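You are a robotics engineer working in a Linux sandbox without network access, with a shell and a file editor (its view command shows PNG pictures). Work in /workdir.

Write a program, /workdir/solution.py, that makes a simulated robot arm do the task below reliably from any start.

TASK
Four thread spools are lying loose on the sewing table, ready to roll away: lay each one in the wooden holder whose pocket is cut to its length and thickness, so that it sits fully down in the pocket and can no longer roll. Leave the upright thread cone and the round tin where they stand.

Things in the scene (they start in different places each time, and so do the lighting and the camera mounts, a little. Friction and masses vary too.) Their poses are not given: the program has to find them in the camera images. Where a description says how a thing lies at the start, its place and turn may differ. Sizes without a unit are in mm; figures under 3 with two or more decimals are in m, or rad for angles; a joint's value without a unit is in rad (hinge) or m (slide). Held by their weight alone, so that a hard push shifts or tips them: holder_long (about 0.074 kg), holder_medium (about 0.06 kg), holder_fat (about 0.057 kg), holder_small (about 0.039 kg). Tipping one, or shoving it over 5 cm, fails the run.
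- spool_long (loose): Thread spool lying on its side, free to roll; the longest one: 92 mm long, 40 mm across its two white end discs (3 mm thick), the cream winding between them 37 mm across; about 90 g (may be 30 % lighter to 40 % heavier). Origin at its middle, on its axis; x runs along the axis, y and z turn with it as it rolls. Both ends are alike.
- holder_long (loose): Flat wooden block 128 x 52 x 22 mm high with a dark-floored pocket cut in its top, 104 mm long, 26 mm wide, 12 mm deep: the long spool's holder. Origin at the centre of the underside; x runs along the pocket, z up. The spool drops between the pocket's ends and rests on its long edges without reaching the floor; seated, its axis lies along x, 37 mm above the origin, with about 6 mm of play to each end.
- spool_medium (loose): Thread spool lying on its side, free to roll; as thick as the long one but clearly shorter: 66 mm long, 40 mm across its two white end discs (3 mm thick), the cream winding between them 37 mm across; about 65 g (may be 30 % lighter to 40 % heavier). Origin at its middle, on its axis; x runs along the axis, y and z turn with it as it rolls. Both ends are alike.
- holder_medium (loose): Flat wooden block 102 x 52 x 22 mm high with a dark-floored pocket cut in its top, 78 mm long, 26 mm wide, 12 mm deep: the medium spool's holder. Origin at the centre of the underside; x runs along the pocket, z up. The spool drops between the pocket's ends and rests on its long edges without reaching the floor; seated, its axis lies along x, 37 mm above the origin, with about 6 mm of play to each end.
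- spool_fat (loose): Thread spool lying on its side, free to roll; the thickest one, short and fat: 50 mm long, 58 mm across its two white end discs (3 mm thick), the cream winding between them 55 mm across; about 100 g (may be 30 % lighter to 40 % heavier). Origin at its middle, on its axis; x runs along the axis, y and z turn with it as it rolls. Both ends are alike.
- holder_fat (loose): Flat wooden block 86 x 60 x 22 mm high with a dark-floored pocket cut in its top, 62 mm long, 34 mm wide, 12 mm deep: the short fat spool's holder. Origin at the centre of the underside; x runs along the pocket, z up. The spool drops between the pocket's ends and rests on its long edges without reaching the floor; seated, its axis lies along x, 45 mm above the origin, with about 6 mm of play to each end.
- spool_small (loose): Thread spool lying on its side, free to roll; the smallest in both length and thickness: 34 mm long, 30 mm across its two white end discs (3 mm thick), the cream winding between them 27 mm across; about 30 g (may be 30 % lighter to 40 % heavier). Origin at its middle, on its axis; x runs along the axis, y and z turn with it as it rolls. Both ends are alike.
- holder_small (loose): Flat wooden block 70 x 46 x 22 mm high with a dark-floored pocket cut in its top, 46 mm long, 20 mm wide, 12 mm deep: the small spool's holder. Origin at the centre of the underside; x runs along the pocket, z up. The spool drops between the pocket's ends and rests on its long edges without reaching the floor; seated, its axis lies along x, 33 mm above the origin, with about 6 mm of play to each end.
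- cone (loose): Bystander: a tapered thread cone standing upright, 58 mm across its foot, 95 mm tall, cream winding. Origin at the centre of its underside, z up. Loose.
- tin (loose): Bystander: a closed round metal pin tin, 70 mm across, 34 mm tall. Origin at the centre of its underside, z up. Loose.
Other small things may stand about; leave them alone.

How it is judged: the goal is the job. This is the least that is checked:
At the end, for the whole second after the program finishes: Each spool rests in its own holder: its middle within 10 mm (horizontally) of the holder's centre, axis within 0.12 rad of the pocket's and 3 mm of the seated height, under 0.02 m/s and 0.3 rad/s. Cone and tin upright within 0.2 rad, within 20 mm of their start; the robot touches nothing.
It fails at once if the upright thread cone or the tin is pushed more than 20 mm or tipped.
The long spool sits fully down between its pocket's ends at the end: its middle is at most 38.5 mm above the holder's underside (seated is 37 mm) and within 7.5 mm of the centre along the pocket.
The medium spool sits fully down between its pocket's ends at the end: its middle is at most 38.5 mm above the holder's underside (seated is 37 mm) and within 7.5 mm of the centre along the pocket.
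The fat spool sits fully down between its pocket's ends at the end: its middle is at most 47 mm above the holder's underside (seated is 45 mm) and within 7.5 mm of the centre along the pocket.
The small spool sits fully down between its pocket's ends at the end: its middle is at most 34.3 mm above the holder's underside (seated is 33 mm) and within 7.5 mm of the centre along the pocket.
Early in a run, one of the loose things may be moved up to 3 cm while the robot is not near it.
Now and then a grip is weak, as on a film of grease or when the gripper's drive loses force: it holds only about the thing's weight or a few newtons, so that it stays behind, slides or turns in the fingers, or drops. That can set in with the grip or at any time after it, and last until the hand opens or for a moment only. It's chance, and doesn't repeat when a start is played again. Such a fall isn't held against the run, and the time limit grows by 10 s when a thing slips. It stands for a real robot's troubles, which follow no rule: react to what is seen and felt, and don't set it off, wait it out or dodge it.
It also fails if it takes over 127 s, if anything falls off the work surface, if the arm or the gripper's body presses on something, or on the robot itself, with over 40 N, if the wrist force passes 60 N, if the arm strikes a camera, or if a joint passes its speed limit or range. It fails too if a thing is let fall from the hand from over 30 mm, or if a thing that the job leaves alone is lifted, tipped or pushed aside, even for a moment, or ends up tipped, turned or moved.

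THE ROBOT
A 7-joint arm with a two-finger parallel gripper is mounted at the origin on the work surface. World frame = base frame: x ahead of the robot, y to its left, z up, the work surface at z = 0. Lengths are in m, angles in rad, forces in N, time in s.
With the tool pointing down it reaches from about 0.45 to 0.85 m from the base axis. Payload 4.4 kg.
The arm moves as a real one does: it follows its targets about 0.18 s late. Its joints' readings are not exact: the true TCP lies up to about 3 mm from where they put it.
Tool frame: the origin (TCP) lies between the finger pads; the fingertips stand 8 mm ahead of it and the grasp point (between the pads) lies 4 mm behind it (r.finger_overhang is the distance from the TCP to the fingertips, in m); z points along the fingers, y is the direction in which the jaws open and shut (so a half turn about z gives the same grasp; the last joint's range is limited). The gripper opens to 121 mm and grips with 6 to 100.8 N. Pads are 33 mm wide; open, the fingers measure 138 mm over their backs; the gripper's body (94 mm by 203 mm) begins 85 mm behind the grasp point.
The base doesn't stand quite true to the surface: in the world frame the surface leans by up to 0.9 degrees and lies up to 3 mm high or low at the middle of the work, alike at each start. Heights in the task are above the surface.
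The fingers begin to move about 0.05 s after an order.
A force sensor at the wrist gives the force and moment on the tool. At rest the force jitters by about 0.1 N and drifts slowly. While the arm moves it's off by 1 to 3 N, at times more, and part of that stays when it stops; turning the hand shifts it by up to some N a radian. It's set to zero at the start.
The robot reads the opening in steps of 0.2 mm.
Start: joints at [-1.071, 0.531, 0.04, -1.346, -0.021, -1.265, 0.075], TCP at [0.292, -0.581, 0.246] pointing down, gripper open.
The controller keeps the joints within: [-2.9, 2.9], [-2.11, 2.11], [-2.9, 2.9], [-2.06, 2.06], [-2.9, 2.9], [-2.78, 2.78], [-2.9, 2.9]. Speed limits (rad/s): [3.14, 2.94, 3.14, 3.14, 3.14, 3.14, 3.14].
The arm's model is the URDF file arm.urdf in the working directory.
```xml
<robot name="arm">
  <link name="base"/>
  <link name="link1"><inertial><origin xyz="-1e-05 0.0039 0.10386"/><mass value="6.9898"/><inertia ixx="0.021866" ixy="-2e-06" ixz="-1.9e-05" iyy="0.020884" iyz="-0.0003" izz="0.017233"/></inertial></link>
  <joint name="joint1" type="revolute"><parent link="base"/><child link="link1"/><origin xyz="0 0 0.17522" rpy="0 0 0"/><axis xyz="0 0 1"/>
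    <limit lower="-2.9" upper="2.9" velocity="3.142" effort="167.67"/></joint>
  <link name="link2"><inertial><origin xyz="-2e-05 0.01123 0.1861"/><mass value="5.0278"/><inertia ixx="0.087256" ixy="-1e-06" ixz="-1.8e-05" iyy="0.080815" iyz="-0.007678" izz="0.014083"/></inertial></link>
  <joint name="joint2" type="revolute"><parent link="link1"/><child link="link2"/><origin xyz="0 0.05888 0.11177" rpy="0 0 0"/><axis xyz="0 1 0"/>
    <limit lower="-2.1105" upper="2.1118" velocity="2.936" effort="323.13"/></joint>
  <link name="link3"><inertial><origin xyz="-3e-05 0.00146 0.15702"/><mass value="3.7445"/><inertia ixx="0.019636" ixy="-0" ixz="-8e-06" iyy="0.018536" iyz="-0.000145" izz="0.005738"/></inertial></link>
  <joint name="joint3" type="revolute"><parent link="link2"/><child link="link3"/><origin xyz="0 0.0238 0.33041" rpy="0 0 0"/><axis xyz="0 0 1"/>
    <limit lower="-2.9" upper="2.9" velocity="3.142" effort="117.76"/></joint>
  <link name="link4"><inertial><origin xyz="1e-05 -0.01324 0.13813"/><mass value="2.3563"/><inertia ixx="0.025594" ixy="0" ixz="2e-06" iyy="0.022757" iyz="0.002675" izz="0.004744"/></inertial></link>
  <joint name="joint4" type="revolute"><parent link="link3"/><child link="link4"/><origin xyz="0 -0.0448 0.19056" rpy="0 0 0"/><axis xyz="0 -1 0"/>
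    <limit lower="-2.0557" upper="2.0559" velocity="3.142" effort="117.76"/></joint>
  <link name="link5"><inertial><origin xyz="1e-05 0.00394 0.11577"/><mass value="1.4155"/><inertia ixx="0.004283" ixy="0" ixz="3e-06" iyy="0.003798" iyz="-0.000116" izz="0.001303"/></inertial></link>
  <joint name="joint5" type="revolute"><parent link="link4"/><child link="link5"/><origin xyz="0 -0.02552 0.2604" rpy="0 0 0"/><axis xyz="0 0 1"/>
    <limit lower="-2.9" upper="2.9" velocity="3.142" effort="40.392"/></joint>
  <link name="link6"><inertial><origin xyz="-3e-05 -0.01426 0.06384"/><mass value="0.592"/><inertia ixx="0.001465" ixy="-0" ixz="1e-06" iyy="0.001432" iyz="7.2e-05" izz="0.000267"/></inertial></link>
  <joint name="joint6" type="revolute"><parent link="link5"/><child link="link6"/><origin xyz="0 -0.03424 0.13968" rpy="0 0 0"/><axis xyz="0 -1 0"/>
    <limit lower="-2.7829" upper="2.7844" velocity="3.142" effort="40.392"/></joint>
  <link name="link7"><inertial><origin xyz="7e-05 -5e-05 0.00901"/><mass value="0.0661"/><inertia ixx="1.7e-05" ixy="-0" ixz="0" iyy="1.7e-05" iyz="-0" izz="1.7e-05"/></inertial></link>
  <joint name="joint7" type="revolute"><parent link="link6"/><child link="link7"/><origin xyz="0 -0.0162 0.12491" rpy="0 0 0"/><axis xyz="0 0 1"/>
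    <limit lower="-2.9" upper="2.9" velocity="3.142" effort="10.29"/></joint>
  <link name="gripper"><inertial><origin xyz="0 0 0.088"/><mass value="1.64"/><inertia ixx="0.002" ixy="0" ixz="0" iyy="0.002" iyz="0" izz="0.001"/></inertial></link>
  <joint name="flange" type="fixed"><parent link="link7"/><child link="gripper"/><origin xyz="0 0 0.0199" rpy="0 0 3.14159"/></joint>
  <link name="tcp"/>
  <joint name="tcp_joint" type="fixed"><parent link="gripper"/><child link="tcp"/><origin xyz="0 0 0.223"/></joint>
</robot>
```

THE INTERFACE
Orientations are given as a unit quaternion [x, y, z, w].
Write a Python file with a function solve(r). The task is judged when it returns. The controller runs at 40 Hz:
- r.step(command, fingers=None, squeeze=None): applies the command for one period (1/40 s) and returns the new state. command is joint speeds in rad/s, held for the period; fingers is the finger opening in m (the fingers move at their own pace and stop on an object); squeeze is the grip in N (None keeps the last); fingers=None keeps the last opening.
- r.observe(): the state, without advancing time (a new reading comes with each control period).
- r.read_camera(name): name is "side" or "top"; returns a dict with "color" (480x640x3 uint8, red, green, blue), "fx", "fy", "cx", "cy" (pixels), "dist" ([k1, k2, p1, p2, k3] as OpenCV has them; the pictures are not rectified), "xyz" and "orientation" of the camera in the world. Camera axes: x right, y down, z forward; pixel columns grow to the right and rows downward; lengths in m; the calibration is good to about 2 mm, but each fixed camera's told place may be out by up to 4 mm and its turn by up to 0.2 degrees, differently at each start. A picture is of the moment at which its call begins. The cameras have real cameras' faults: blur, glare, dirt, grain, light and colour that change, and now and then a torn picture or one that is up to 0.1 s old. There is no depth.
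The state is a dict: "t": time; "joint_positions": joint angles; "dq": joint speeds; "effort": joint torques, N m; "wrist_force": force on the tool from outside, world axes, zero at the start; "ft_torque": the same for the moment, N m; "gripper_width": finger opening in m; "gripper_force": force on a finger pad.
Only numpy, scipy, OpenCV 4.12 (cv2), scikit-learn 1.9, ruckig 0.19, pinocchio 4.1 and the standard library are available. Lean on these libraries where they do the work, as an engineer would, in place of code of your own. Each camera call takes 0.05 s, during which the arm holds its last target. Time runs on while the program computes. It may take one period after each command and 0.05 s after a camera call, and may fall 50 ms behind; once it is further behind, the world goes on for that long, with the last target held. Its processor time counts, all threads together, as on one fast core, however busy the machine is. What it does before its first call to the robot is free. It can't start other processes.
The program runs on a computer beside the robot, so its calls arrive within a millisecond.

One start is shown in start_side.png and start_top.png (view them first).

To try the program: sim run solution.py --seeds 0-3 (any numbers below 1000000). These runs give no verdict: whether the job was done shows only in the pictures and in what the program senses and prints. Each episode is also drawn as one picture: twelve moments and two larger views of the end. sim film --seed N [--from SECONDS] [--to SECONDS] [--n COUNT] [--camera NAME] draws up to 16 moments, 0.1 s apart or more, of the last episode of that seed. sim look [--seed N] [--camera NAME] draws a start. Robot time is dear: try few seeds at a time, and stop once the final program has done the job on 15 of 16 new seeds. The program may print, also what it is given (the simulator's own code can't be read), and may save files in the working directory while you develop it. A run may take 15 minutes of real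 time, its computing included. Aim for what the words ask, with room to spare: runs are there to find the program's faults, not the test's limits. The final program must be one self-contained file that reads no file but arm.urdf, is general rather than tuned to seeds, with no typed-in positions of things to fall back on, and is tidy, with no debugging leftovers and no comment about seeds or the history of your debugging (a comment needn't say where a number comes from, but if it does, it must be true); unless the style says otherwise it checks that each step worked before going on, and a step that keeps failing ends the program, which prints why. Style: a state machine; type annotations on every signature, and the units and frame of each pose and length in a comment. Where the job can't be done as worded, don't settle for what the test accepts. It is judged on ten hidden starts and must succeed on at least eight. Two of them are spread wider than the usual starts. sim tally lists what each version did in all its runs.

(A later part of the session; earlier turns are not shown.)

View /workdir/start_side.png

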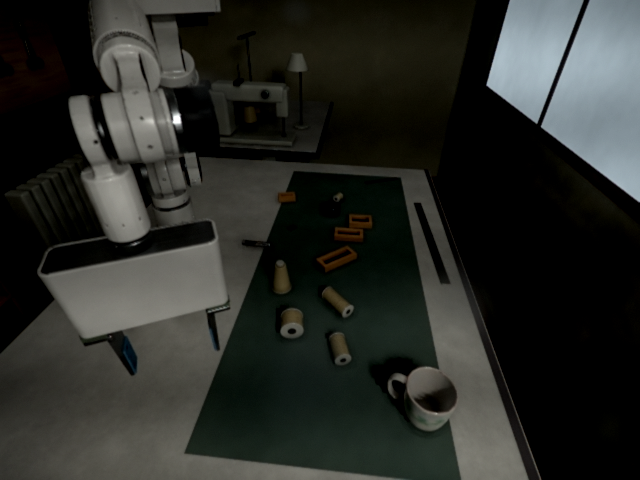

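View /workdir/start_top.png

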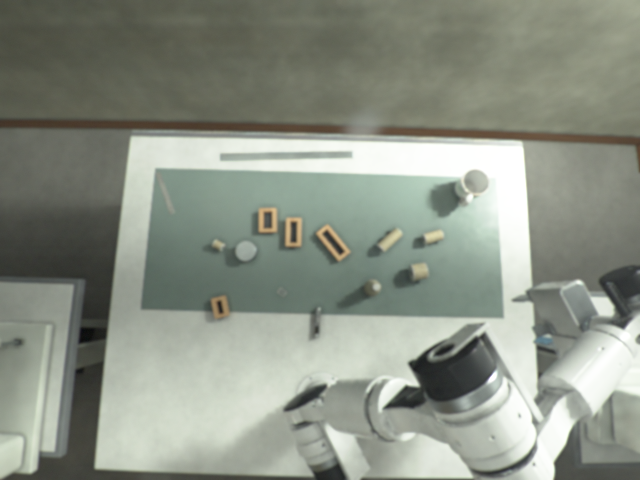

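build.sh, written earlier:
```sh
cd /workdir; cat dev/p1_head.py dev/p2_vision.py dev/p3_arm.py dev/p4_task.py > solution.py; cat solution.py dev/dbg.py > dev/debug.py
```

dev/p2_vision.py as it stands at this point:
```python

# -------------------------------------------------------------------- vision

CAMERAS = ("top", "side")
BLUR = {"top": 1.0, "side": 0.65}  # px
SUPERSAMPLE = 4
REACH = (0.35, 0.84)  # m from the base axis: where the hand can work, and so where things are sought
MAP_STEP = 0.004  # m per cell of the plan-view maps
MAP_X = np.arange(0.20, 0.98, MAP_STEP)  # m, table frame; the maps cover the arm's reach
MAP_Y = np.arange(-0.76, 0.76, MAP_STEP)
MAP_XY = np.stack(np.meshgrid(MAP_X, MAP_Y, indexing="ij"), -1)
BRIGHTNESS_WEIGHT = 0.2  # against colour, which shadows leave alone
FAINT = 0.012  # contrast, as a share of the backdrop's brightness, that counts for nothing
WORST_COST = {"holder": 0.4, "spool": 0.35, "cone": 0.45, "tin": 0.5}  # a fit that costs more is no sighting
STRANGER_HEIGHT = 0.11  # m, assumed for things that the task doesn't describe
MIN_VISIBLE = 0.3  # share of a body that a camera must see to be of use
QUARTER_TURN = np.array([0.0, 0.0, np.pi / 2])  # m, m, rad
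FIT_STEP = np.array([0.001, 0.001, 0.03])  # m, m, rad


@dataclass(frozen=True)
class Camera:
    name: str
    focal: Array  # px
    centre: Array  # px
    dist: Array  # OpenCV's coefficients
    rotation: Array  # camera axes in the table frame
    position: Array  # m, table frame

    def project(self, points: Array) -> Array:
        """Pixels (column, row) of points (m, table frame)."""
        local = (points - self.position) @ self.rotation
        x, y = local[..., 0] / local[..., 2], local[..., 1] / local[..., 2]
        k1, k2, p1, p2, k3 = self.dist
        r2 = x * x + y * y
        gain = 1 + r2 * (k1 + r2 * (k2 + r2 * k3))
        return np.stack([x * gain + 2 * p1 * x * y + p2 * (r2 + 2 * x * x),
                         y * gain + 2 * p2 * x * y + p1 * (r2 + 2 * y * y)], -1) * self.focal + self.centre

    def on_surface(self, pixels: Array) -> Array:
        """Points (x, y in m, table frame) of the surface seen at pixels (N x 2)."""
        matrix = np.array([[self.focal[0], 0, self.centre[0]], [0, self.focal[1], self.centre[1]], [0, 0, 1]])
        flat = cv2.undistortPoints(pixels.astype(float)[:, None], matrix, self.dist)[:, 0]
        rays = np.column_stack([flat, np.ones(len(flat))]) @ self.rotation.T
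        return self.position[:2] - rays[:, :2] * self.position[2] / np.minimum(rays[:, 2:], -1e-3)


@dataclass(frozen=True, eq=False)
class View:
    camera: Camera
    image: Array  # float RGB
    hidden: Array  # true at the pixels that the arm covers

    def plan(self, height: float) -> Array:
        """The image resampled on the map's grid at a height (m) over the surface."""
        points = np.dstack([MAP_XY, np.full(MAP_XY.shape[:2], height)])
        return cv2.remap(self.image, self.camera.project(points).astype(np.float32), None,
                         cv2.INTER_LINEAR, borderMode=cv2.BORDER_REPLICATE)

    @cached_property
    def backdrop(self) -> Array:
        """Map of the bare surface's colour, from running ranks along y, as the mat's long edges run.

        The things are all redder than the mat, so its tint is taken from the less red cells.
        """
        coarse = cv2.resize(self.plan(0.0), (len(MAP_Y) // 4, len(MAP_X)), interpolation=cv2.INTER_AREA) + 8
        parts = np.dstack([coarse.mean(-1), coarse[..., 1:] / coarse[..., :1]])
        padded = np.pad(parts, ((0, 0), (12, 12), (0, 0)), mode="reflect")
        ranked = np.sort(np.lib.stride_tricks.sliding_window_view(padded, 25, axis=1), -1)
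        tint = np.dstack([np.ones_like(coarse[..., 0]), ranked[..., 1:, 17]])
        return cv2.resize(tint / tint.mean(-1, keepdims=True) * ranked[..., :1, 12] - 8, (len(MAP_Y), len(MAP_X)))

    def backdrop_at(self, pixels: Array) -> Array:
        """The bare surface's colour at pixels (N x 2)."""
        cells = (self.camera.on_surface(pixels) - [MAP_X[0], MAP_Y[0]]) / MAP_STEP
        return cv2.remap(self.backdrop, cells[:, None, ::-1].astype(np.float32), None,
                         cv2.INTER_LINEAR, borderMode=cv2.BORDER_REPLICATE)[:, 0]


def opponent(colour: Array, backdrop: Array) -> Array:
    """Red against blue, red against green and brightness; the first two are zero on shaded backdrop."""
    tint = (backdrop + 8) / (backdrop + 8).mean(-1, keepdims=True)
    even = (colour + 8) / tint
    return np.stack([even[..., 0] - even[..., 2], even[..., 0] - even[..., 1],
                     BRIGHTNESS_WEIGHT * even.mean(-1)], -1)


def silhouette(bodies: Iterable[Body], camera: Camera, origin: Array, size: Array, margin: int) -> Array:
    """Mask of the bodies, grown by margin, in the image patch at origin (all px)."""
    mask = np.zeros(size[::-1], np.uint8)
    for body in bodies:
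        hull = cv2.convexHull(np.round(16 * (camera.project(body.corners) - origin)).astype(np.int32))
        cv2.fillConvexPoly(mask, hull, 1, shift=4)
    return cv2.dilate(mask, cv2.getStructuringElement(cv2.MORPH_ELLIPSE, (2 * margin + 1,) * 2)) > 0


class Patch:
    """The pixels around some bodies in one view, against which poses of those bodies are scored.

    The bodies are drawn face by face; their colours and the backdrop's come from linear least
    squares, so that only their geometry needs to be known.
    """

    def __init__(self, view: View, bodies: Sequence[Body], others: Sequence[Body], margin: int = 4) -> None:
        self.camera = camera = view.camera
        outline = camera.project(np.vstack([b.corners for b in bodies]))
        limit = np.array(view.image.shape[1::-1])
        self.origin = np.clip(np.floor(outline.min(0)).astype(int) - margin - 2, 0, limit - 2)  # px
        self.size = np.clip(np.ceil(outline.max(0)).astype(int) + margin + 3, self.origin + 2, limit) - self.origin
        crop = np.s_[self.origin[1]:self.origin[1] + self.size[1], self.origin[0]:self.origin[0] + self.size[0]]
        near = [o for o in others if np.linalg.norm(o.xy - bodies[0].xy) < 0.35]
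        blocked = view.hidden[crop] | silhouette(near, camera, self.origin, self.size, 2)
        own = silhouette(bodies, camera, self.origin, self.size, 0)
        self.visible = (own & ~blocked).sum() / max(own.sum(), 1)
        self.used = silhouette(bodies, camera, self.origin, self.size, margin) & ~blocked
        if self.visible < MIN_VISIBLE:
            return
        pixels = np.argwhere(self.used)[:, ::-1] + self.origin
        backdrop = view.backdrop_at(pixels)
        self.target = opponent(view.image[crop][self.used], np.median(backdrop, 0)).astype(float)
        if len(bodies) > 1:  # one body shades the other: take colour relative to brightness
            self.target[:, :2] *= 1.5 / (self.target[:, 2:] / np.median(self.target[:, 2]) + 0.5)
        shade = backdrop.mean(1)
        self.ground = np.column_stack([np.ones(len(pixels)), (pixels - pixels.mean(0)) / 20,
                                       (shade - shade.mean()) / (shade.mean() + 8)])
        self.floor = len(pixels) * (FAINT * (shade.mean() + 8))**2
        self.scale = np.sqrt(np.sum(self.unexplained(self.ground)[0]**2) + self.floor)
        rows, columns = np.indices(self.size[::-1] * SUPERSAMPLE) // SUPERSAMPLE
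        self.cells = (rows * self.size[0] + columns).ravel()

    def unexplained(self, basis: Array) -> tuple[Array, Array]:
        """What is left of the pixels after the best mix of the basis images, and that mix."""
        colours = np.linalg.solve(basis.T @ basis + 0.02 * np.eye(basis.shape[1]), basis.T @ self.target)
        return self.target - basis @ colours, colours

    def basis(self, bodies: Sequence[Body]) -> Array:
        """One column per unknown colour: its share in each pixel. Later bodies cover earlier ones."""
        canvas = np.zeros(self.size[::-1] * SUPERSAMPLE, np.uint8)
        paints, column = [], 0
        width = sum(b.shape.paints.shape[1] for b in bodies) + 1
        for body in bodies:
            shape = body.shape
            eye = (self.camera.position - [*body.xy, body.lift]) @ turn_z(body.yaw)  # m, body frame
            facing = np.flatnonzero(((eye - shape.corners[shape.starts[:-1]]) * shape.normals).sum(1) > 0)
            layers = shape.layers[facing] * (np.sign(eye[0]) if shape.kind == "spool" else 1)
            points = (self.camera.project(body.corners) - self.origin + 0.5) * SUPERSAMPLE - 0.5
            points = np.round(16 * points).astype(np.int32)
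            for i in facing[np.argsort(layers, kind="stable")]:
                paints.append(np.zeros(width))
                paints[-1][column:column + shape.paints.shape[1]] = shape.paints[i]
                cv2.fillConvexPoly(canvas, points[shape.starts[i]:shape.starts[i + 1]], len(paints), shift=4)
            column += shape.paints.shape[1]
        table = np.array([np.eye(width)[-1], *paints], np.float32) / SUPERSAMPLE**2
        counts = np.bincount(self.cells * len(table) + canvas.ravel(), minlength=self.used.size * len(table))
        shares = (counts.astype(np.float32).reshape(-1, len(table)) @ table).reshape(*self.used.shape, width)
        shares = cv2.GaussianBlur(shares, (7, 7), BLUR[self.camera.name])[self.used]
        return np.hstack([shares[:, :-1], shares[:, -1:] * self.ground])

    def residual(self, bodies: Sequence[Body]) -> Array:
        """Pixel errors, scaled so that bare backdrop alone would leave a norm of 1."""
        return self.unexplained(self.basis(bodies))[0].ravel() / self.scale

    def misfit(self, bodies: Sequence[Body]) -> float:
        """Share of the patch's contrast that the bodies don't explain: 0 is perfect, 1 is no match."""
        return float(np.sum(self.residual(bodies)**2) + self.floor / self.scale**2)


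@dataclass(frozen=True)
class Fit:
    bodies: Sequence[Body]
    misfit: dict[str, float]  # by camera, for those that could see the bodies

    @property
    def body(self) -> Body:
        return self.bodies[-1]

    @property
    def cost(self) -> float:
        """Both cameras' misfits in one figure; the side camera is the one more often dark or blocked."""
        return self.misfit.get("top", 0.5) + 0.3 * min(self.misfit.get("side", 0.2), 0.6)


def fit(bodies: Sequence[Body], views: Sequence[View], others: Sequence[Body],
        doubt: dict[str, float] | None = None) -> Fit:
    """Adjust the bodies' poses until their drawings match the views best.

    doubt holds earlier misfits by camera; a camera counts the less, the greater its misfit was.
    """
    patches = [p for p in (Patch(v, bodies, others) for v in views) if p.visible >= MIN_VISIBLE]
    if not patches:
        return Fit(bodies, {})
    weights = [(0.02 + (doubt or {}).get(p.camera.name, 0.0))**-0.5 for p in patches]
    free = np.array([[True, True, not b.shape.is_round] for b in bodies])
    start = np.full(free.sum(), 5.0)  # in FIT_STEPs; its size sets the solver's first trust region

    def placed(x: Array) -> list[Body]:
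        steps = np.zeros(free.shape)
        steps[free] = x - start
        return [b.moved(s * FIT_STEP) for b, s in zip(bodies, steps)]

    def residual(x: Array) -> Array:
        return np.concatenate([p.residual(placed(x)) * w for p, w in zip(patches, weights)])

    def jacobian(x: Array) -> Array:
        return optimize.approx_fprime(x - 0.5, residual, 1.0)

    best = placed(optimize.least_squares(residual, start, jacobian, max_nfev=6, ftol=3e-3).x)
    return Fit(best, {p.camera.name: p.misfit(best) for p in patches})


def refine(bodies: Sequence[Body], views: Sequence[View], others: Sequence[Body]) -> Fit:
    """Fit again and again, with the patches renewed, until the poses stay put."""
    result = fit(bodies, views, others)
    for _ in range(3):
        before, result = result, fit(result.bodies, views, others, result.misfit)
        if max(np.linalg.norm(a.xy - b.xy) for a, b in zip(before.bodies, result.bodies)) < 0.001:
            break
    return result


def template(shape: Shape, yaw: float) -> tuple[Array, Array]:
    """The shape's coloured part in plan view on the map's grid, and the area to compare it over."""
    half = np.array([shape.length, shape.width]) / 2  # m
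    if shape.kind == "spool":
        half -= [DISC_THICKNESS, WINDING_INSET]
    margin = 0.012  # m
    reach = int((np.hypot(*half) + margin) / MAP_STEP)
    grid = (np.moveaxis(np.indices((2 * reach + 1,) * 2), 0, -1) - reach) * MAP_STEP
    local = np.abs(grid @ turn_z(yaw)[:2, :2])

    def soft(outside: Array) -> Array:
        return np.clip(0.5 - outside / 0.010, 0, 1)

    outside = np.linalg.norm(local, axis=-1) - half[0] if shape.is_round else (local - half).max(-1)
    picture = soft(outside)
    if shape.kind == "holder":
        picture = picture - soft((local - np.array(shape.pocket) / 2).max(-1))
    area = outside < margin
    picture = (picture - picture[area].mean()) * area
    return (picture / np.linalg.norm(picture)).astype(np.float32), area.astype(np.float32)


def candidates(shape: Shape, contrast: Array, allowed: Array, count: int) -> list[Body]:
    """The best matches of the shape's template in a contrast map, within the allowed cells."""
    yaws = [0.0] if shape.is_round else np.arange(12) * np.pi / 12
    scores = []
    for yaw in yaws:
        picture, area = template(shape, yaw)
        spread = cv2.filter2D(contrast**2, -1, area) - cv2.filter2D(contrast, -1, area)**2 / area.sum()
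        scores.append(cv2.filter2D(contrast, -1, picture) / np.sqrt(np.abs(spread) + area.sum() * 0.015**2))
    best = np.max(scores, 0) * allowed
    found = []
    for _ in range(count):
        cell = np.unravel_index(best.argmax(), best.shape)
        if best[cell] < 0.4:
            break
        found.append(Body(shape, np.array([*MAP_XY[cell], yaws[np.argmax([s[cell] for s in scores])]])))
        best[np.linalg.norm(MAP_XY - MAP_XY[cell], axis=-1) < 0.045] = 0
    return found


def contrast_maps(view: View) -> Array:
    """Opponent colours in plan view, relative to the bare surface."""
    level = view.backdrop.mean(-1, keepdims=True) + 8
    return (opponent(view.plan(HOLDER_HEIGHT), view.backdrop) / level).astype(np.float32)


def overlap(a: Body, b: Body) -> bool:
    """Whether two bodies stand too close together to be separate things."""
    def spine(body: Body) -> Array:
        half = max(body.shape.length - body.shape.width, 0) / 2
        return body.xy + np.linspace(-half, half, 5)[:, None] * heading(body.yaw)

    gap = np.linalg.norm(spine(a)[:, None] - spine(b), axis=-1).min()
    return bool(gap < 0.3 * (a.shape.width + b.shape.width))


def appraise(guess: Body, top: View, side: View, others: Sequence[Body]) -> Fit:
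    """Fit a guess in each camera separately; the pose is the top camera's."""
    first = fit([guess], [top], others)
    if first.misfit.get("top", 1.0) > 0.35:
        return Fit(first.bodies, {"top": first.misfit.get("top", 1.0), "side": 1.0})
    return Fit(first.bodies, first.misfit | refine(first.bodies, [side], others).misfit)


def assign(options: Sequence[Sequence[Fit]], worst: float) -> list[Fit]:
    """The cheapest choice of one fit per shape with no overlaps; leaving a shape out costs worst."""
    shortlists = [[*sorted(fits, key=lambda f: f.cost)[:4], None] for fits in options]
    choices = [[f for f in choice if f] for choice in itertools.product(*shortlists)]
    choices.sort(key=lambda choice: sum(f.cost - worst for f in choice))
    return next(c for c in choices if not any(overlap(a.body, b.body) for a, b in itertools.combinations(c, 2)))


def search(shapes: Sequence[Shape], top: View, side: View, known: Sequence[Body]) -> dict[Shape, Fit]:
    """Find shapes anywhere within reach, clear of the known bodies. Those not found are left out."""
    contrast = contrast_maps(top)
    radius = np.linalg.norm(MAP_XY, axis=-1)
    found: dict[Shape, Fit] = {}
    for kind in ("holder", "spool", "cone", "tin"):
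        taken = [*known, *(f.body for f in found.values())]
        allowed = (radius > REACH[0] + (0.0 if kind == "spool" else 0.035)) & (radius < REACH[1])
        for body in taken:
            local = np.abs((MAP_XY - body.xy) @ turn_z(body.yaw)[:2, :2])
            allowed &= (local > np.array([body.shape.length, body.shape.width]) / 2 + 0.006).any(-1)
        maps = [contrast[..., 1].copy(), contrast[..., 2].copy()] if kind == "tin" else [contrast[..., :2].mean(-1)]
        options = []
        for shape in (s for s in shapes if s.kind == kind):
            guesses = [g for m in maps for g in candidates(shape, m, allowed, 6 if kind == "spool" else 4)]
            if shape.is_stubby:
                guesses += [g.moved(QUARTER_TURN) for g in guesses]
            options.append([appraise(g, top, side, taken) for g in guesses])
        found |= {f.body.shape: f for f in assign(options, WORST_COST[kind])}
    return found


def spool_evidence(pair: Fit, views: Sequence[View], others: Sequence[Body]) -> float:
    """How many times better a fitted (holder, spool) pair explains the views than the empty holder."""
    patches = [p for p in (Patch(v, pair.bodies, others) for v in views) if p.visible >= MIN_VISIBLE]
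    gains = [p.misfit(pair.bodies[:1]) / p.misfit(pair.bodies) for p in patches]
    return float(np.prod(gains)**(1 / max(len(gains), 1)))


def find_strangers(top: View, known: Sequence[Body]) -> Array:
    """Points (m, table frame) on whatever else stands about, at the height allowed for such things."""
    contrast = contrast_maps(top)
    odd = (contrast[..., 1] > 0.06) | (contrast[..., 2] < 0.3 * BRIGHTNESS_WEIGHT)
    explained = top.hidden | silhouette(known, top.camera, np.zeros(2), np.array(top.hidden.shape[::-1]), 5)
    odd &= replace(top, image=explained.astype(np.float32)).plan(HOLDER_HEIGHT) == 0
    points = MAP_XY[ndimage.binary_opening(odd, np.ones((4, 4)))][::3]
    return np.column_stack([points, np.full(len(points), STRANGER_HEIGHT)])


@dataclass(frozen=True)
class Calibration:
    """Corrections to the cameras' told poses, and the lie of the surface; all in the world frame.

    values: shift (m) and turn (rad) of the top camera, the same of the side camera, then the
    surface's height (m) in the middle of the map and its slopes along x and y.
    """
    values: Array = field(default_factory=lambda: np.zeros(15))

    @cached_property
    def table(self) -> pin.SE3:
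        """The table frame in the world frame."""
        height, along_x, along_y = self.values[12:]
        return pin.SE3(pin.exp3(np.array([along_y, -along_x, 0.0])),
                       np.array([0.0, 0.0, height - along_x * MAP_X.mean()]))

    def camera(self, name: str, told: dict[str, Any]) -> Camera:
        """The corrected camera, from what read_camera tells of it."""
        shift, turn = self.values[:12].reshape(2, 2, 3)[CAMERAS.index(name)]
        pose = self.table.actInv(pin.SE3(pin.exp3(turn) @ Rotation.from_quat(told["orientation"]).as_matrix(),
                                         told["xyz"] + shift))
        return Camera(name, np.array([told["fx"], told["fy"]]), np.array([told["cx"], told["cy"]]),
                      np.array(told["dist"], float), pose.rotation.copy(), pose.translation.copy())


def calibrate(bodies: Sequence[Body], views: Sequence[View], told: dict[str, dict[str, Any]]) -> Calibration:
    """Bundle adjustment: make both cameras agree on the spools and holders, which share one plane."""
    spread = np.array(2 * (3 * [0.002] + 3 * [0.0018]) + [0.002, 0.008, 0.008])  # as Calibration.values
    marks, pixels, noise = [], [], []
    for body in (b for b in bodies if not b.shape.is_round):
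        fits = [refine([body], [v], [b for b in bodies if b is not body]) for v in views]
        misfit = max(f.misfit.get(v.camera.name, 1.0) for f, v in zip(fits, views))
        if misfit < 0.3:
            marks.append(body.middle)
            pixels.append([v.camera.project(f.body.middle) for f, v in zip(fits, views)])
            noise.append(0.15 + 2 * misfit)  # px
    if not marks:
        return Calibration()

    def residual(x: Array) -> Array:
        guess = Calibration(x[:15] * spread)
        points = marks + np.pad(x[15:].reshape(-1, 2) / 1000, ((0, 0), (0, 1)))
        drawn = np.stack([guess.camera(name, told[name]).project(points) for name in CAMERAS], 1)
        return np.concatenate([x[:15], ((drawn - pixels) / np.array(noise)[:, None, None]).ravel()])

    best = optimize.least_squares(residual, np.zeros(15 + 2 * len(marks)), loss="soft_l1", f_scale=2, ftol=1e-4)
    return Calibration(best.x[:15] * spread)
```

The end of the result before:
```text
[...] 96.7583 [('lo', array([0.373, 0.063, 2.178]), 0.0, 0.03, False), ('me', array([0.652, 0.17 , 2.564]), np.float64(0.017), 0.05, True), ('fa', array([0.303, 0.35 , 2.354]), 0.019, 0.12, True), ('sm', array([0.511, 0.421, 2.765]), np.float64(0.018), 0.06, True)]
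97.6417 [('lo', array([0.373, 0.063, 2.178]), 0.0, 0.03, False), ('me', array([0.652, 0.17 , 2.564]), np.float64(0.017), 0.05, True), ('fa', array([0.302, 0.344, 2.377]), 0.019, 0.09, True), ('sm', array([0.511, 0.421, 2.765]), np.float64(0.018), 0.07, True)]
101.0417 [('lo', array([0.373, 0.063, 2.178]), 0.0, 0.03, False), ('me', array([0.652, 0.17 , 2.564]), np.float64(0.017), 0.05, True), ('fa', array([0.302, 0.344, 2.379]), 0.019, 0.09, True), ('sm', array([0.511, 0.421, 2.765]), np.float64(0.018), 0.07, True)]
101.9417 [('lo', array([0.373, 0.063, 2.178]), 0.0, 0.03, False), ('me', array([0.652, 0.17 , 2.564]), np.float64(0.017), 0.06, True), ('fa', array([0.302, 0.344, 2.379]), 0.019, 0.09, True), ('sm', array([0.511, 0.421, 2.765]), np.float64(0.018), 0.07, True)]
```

```bash
cd /workdir; sed -i 's/"spool": 0.35/"spool": 0.27/' dev/p2_vision.py; sh dev/build.sh; cat dev/debug.py dev/inject.py > dev/debug_drop.py; rm data/old/*; mv data/r* data/old; sim run dev/debug_drop.py --seeds 10-13 | grep -v costs
```

```text
seed 10: ran (84.18 s, 8.82 s of it while the program computed)
  peaks (forces smoothed over 0.04 s; joint_speed as a share of its limit): {'wrist_N': 5.43, 'joint_speed': 0.51}
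  printed:
    cal [ 0.0014  0.0026 -0.0049]
       plan spool_long True 0.012 0.0 merit 0.0170 [0.4546 0.183  2.6439]
    [  8.8 s] Holding spool_long by its ends.
       DROP at [0.49 0.07] 0.074
    [ 10.7 s] spool_long has slipped out.
       plan spool_medium True 0.012 0.0 merit 0.0170 [ 0.5022 -0.4593  3.0174]
    [ 18.6 s] Holding spool_medium by its ends.
       held 0.0661 F 15.0 carry h 0.098 minF 15.0 touch +3.8 mm w 0.0661
    [ 27.3 s] spool_medium is seated: +3.3 mm along, -1.0 mm across, -0.01 rad.
       plan spool_fat True 0.012 0.0 merit 0.0170 [ 0.6465 -0.0566  1.415 ]
    [ 30.9 s] Holding spool_fat by its ends.
       DROP at [0.524 0.143] 0.103
    [ 33.0 s] spool_fat has slipped out.
       plan spool_small True 0.012 0.0 merit 0.0170 [ 0.3834 -0.2313  1.1698]
    [ 40.9 s] Holding spool_small by its ends.
       held 0.0340 F 15.0 carry h 0.095 minF 15.0 touch -0.7 mm w 0.0340
    [ 50.4 s] spool_small is seated: -0.0 mm along, +1.6 mm across, -0.03 rad.
       plan spool_fat True 0.012 -0.008 merit 0.0136 [0.5032 0.1318 1.8988]
    [ 53.9 s] Holding spool_fat by its ends.
       held 0.0502 F 14.9 carry h 0.144 minF 14.9 touch -0.7 mm w 0.0502
    [ 62.3 s] spool_fat is seated: -0.3 mm along, -0.2 mm across, -0.01 rad.
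       plan spool_long True 0.012 0.0 merit 0.0170 [0.4631 0.0796 1.9764]
    [ 66.0 s] Holding spool_long by its ends.
       held 0.0919 F 15.0 carry h 0.074 minF 2.0 touch +1.3 mm w 0.0919
    [ 73.8 s] spool_long is seated: +1.7 mm along, +1.6 mm across, +0.01 rad.
       plan spool_medium True 0.012 0.0 merit 0.0170 [0.6508 0.1701 2.5684]
    [ 77.6 s] Holding spool_medium by its ends.
    [ 78.3 s] spool_medium has slipped out.
    [ 82.8 s] All four spools are seated.
    /workdir/data/r980152000.pkl
seed 11: ran (72.28 s, 6.67 s of it while the program computed)
  peaks (forces smoothed over 0.04 s; joint_speed as a share of its limit): {'wrist_N': 6.84, 'joint_speed': 0.49}
  printed:
    cal [ 0.0004 -0.0026 -0.0001]
       plan spool_long True 0.012 0.0 merit 0.0170 [ 0.3916 -0.3485  0.4576]
    [  7.5 s] Holding spool_long by its ends.
       DROP at [ 0.493 -0.34 ] 0.098
    [  9.5 s] spool_long has slipped out.
       plan spool_medium True 0.012 0.0 merit 0.0170 [0.4763 0.3738 0.8055]
    [ 17.8 s] Holding spool_medium by its ends.
       held 0.0661 F 15.0 carry h 0.135 minF 15.0 touch +1.7 mm w 0.0661
    [ 26.4 s] spool_medium is seated: -2.6 mm along, +0.6 mm across, +0.03 rad.
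       plan spool_fat True 0.012 0.0 merit 0.0170 [ 0.5515 -0.2831  2.5275]
    [ 30.4 s] Holding spool_fat by its ends.
       DROP at [ 0.579 -0.034] 0.083
    [ 32.4 s] spool_fat has slipped out.
       plan spool_small True 0.012 0.0 merit 0.0170 [0.6038 0.3058 0.3531]
    [ 40.3 s] Holding spool_small by its ends.
       held 0.0338 F 15.0 carry h 0.118 minF 15.0 touch +2.2 mm w 0.0338
    [ 48.9 s] spool_small is seated: +0.4 mm along, -0.1 mm across, -0.01 rad.
       plan spool_long True 0.012 0.0 merit 0.0170 [ 0.5682 -0.4186  0.8351]
    [ 52.0 s] Holding spool_long by its ends.
       held 0.0919 F 15.0 carry h 0.120 minF 15.0 touch +0.7 mm w 0.0919
    [ 61.1 s] spool_long is seated: +2.0 mm along, -0.6 mm across, -0.02 rad.
       plan spool_fat True 0.012 0.0 merit 0.0170 [0.5703 0.0309 3.4026]
    [ 64.8 s] Holding spool_fat by its ends.
       held 0.0499 F 15.0 carry h 0.106 minF 15.0 touch +22.0 mm w 0.0499
    [ 70.9 s] spool_fat is seated: +2.4 mm along, +0.4 mm across, +0.01 rad.
    [ 70.9 s] All four spools are seated.
    /workdir/data/r952866916.pkl
seed 12: ran (75.83 s, 7.85 s of it while the program computed)
  peaks (forces smoothed over 0.04 s; joint_speed as a share of its limit): {'wrist_N': 5.64, 'joint_speed': 0.49}
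  printed:
    cal [ 0.0006  0.0052 -0.0016]
       plan spool_long True 0.012 0.0 merit 0.0170 [ 0.4332 -0.175   2.9023]
    [  8.6 s] Holding spool_long by its ends.
       DROP at [ 0.465 -0.16 ] 0.062
    [ 10.6 s] spool_long has slipped out.
       plan spool_medium True 0.012 0.0 merit 0.0170 [0.4421 0.2549 2.9834]
    [ 19.4 s] Holding spool_medium by its ends.
       held 0.0661 F 15.0 carry h 0.062 minF 15.0 touch +3.5 mm w 0.0661
    [ 27.6 s] spool_medium is seated: -3.4 mm along, +0.3 mm across, +0.02 rad.
       plan spool_fat True 0.012 0.0 merit 0.0170 [0.6173 0.2566 0.4333]
    [ 31.7 s] Holding spool_fat by its ends.
       DROP at [0.492 0.071] 0.071
    [ 33.6 s] spool_fat has slipped out.
       plan spool_small True 0.012 0.0 merit 0.0170 [0.4456 0.4948 2.3576]
    [ 41.1 s] Holding spool_small by its ends.
       held 0.0340 F 15.0 carry h 0.096 minF 14.9 touch +1.6 mm w 0.0340
    [ 50.9 s] spool_small is seated: +1.3 mm along, -0.2 mm across, +0.01 rad.
       plan spool_long True 0.012 0.0 merit 0.0169 [ 0.4536 -0.1596  0.3611]
    [ 54.6 s] Holding spool_long by its ends.
       held 0.0919 F 15.0 carry h 0.097 minF 15.0 touch +4.0 mm w 0.0919
    [ 63.2 s] spool_long is seated: +0.5 mm along, -0.9 mm across, -0.00 rad.
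       plan spool_fat False 0.012 0.0 merit 0.0130 [0.5341 0.0519 0.6918]
    [ 67.0 s] Holding spool_fat by its sides.
       held 0.0547 F 15.0 carry h 0.071 minF 15.0 touch +1.9 mm w 0.0547
    [ 74.4 s] spool_fat is seated: +2.2 mm along, -0.5 mm across, -0.03 rad.
    [ 74.4 s] All four spools are seated.
    /workdir/data/r960507425.pkl
seed 13: ran (75.06 s, 8.11 s of it while the program computed)
  peaks (forces smoothed over 0.04 s; joint_speed as a share of its limit): {'wrist_N': 5.33, 'joint_speed': 0.57}
  printed:
    cal [ 0.0001 -0.0071 -0.0015]
       plan spool_long True 0.012 0.0 merit 0.0170 [0.3653 0.4299 2.9184]
    [  9.1 s] Holding spool_long by its ends.
       DROP at [0.386 0.36 ] 0.135
    [ 11.0 s] spool_long has slipped out.
       plan spool_medium True 0.012 0.0 merit 0.0170 [ 0.6284 -0.0098  0.7979]
    [ 18.5 s] Holding spool_medium by its ends.
       held 0.0661 F 15.0 carry h 0.074 minF 15.0 touch -1.5 mm w 0.0661
    [ 26.7 s] spool_medium is seated: -0.8 mm along, +3.3 mm across, -0.04 rad.
       plan spool_fat True 0.012 0.0 merit 0.0170 [0.4995 0.4423 0.4276]
    [ 30.9 s] Holding spool_fat by its ends.
       DROP at [0.557 0.412] 0.144
    [ 33.1 s] spool_fat has slipped out.
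       plan spool_small True 0.012 0.0 merit 0.0169 [ 0.4592 -0.0387  1.4039]
    [ 40.4 s] Holding spool_small by its ends.
       held 0.0338 F 15.0 carry h 0.060 minF 15.0 touch +0.3 mm w 0.0338
    [ 49.1 s] spool_small is seated: +1.0 mm along, +1.8 mm across, -0.04 rad.
       plan spool_long True 0.012 0.0 merit 0.0170 [0.3102 0.2213 2.8071]
    [ 53.7 s] Holding spool_long by its ends.
       held 0.0924 F 14.9 carry h 0.095 minF 14.9 touch +2.8 mm w 0.0924
    [ 62.0 s] spool_long is seated: +0.6 mm along, -0.2 mm across, -0.01 rad.
       plan spool_fat True 0.012 0.0 merit 0.0170 [0.5758 0.3811 2.9569]
    [ 65.2 s] Holding spool_fat by its ends.
       held 0.0508 F 14.7 carry h 0.103 minF 14.7 touch +3.1 mm w 0.0508
    [ 73.7 s] spool_fat is seated: -1.6 mm along, +0.8 mm across, +0.01 rad.
    [ 73.7 s] All four spools are seated.
    /workdir/data/r954892017.pkl
seed 10 drawn, picture: /workdir/pics/film_35_10.png
seed 11 drawn, picture: /workdir/pics/film_35_11.png
seed 12 drawn, picture: /workdir/pics/film_35_12.png
seed 13 drawn, picture: /workdir/pics/film_35_13.png
4 run
```

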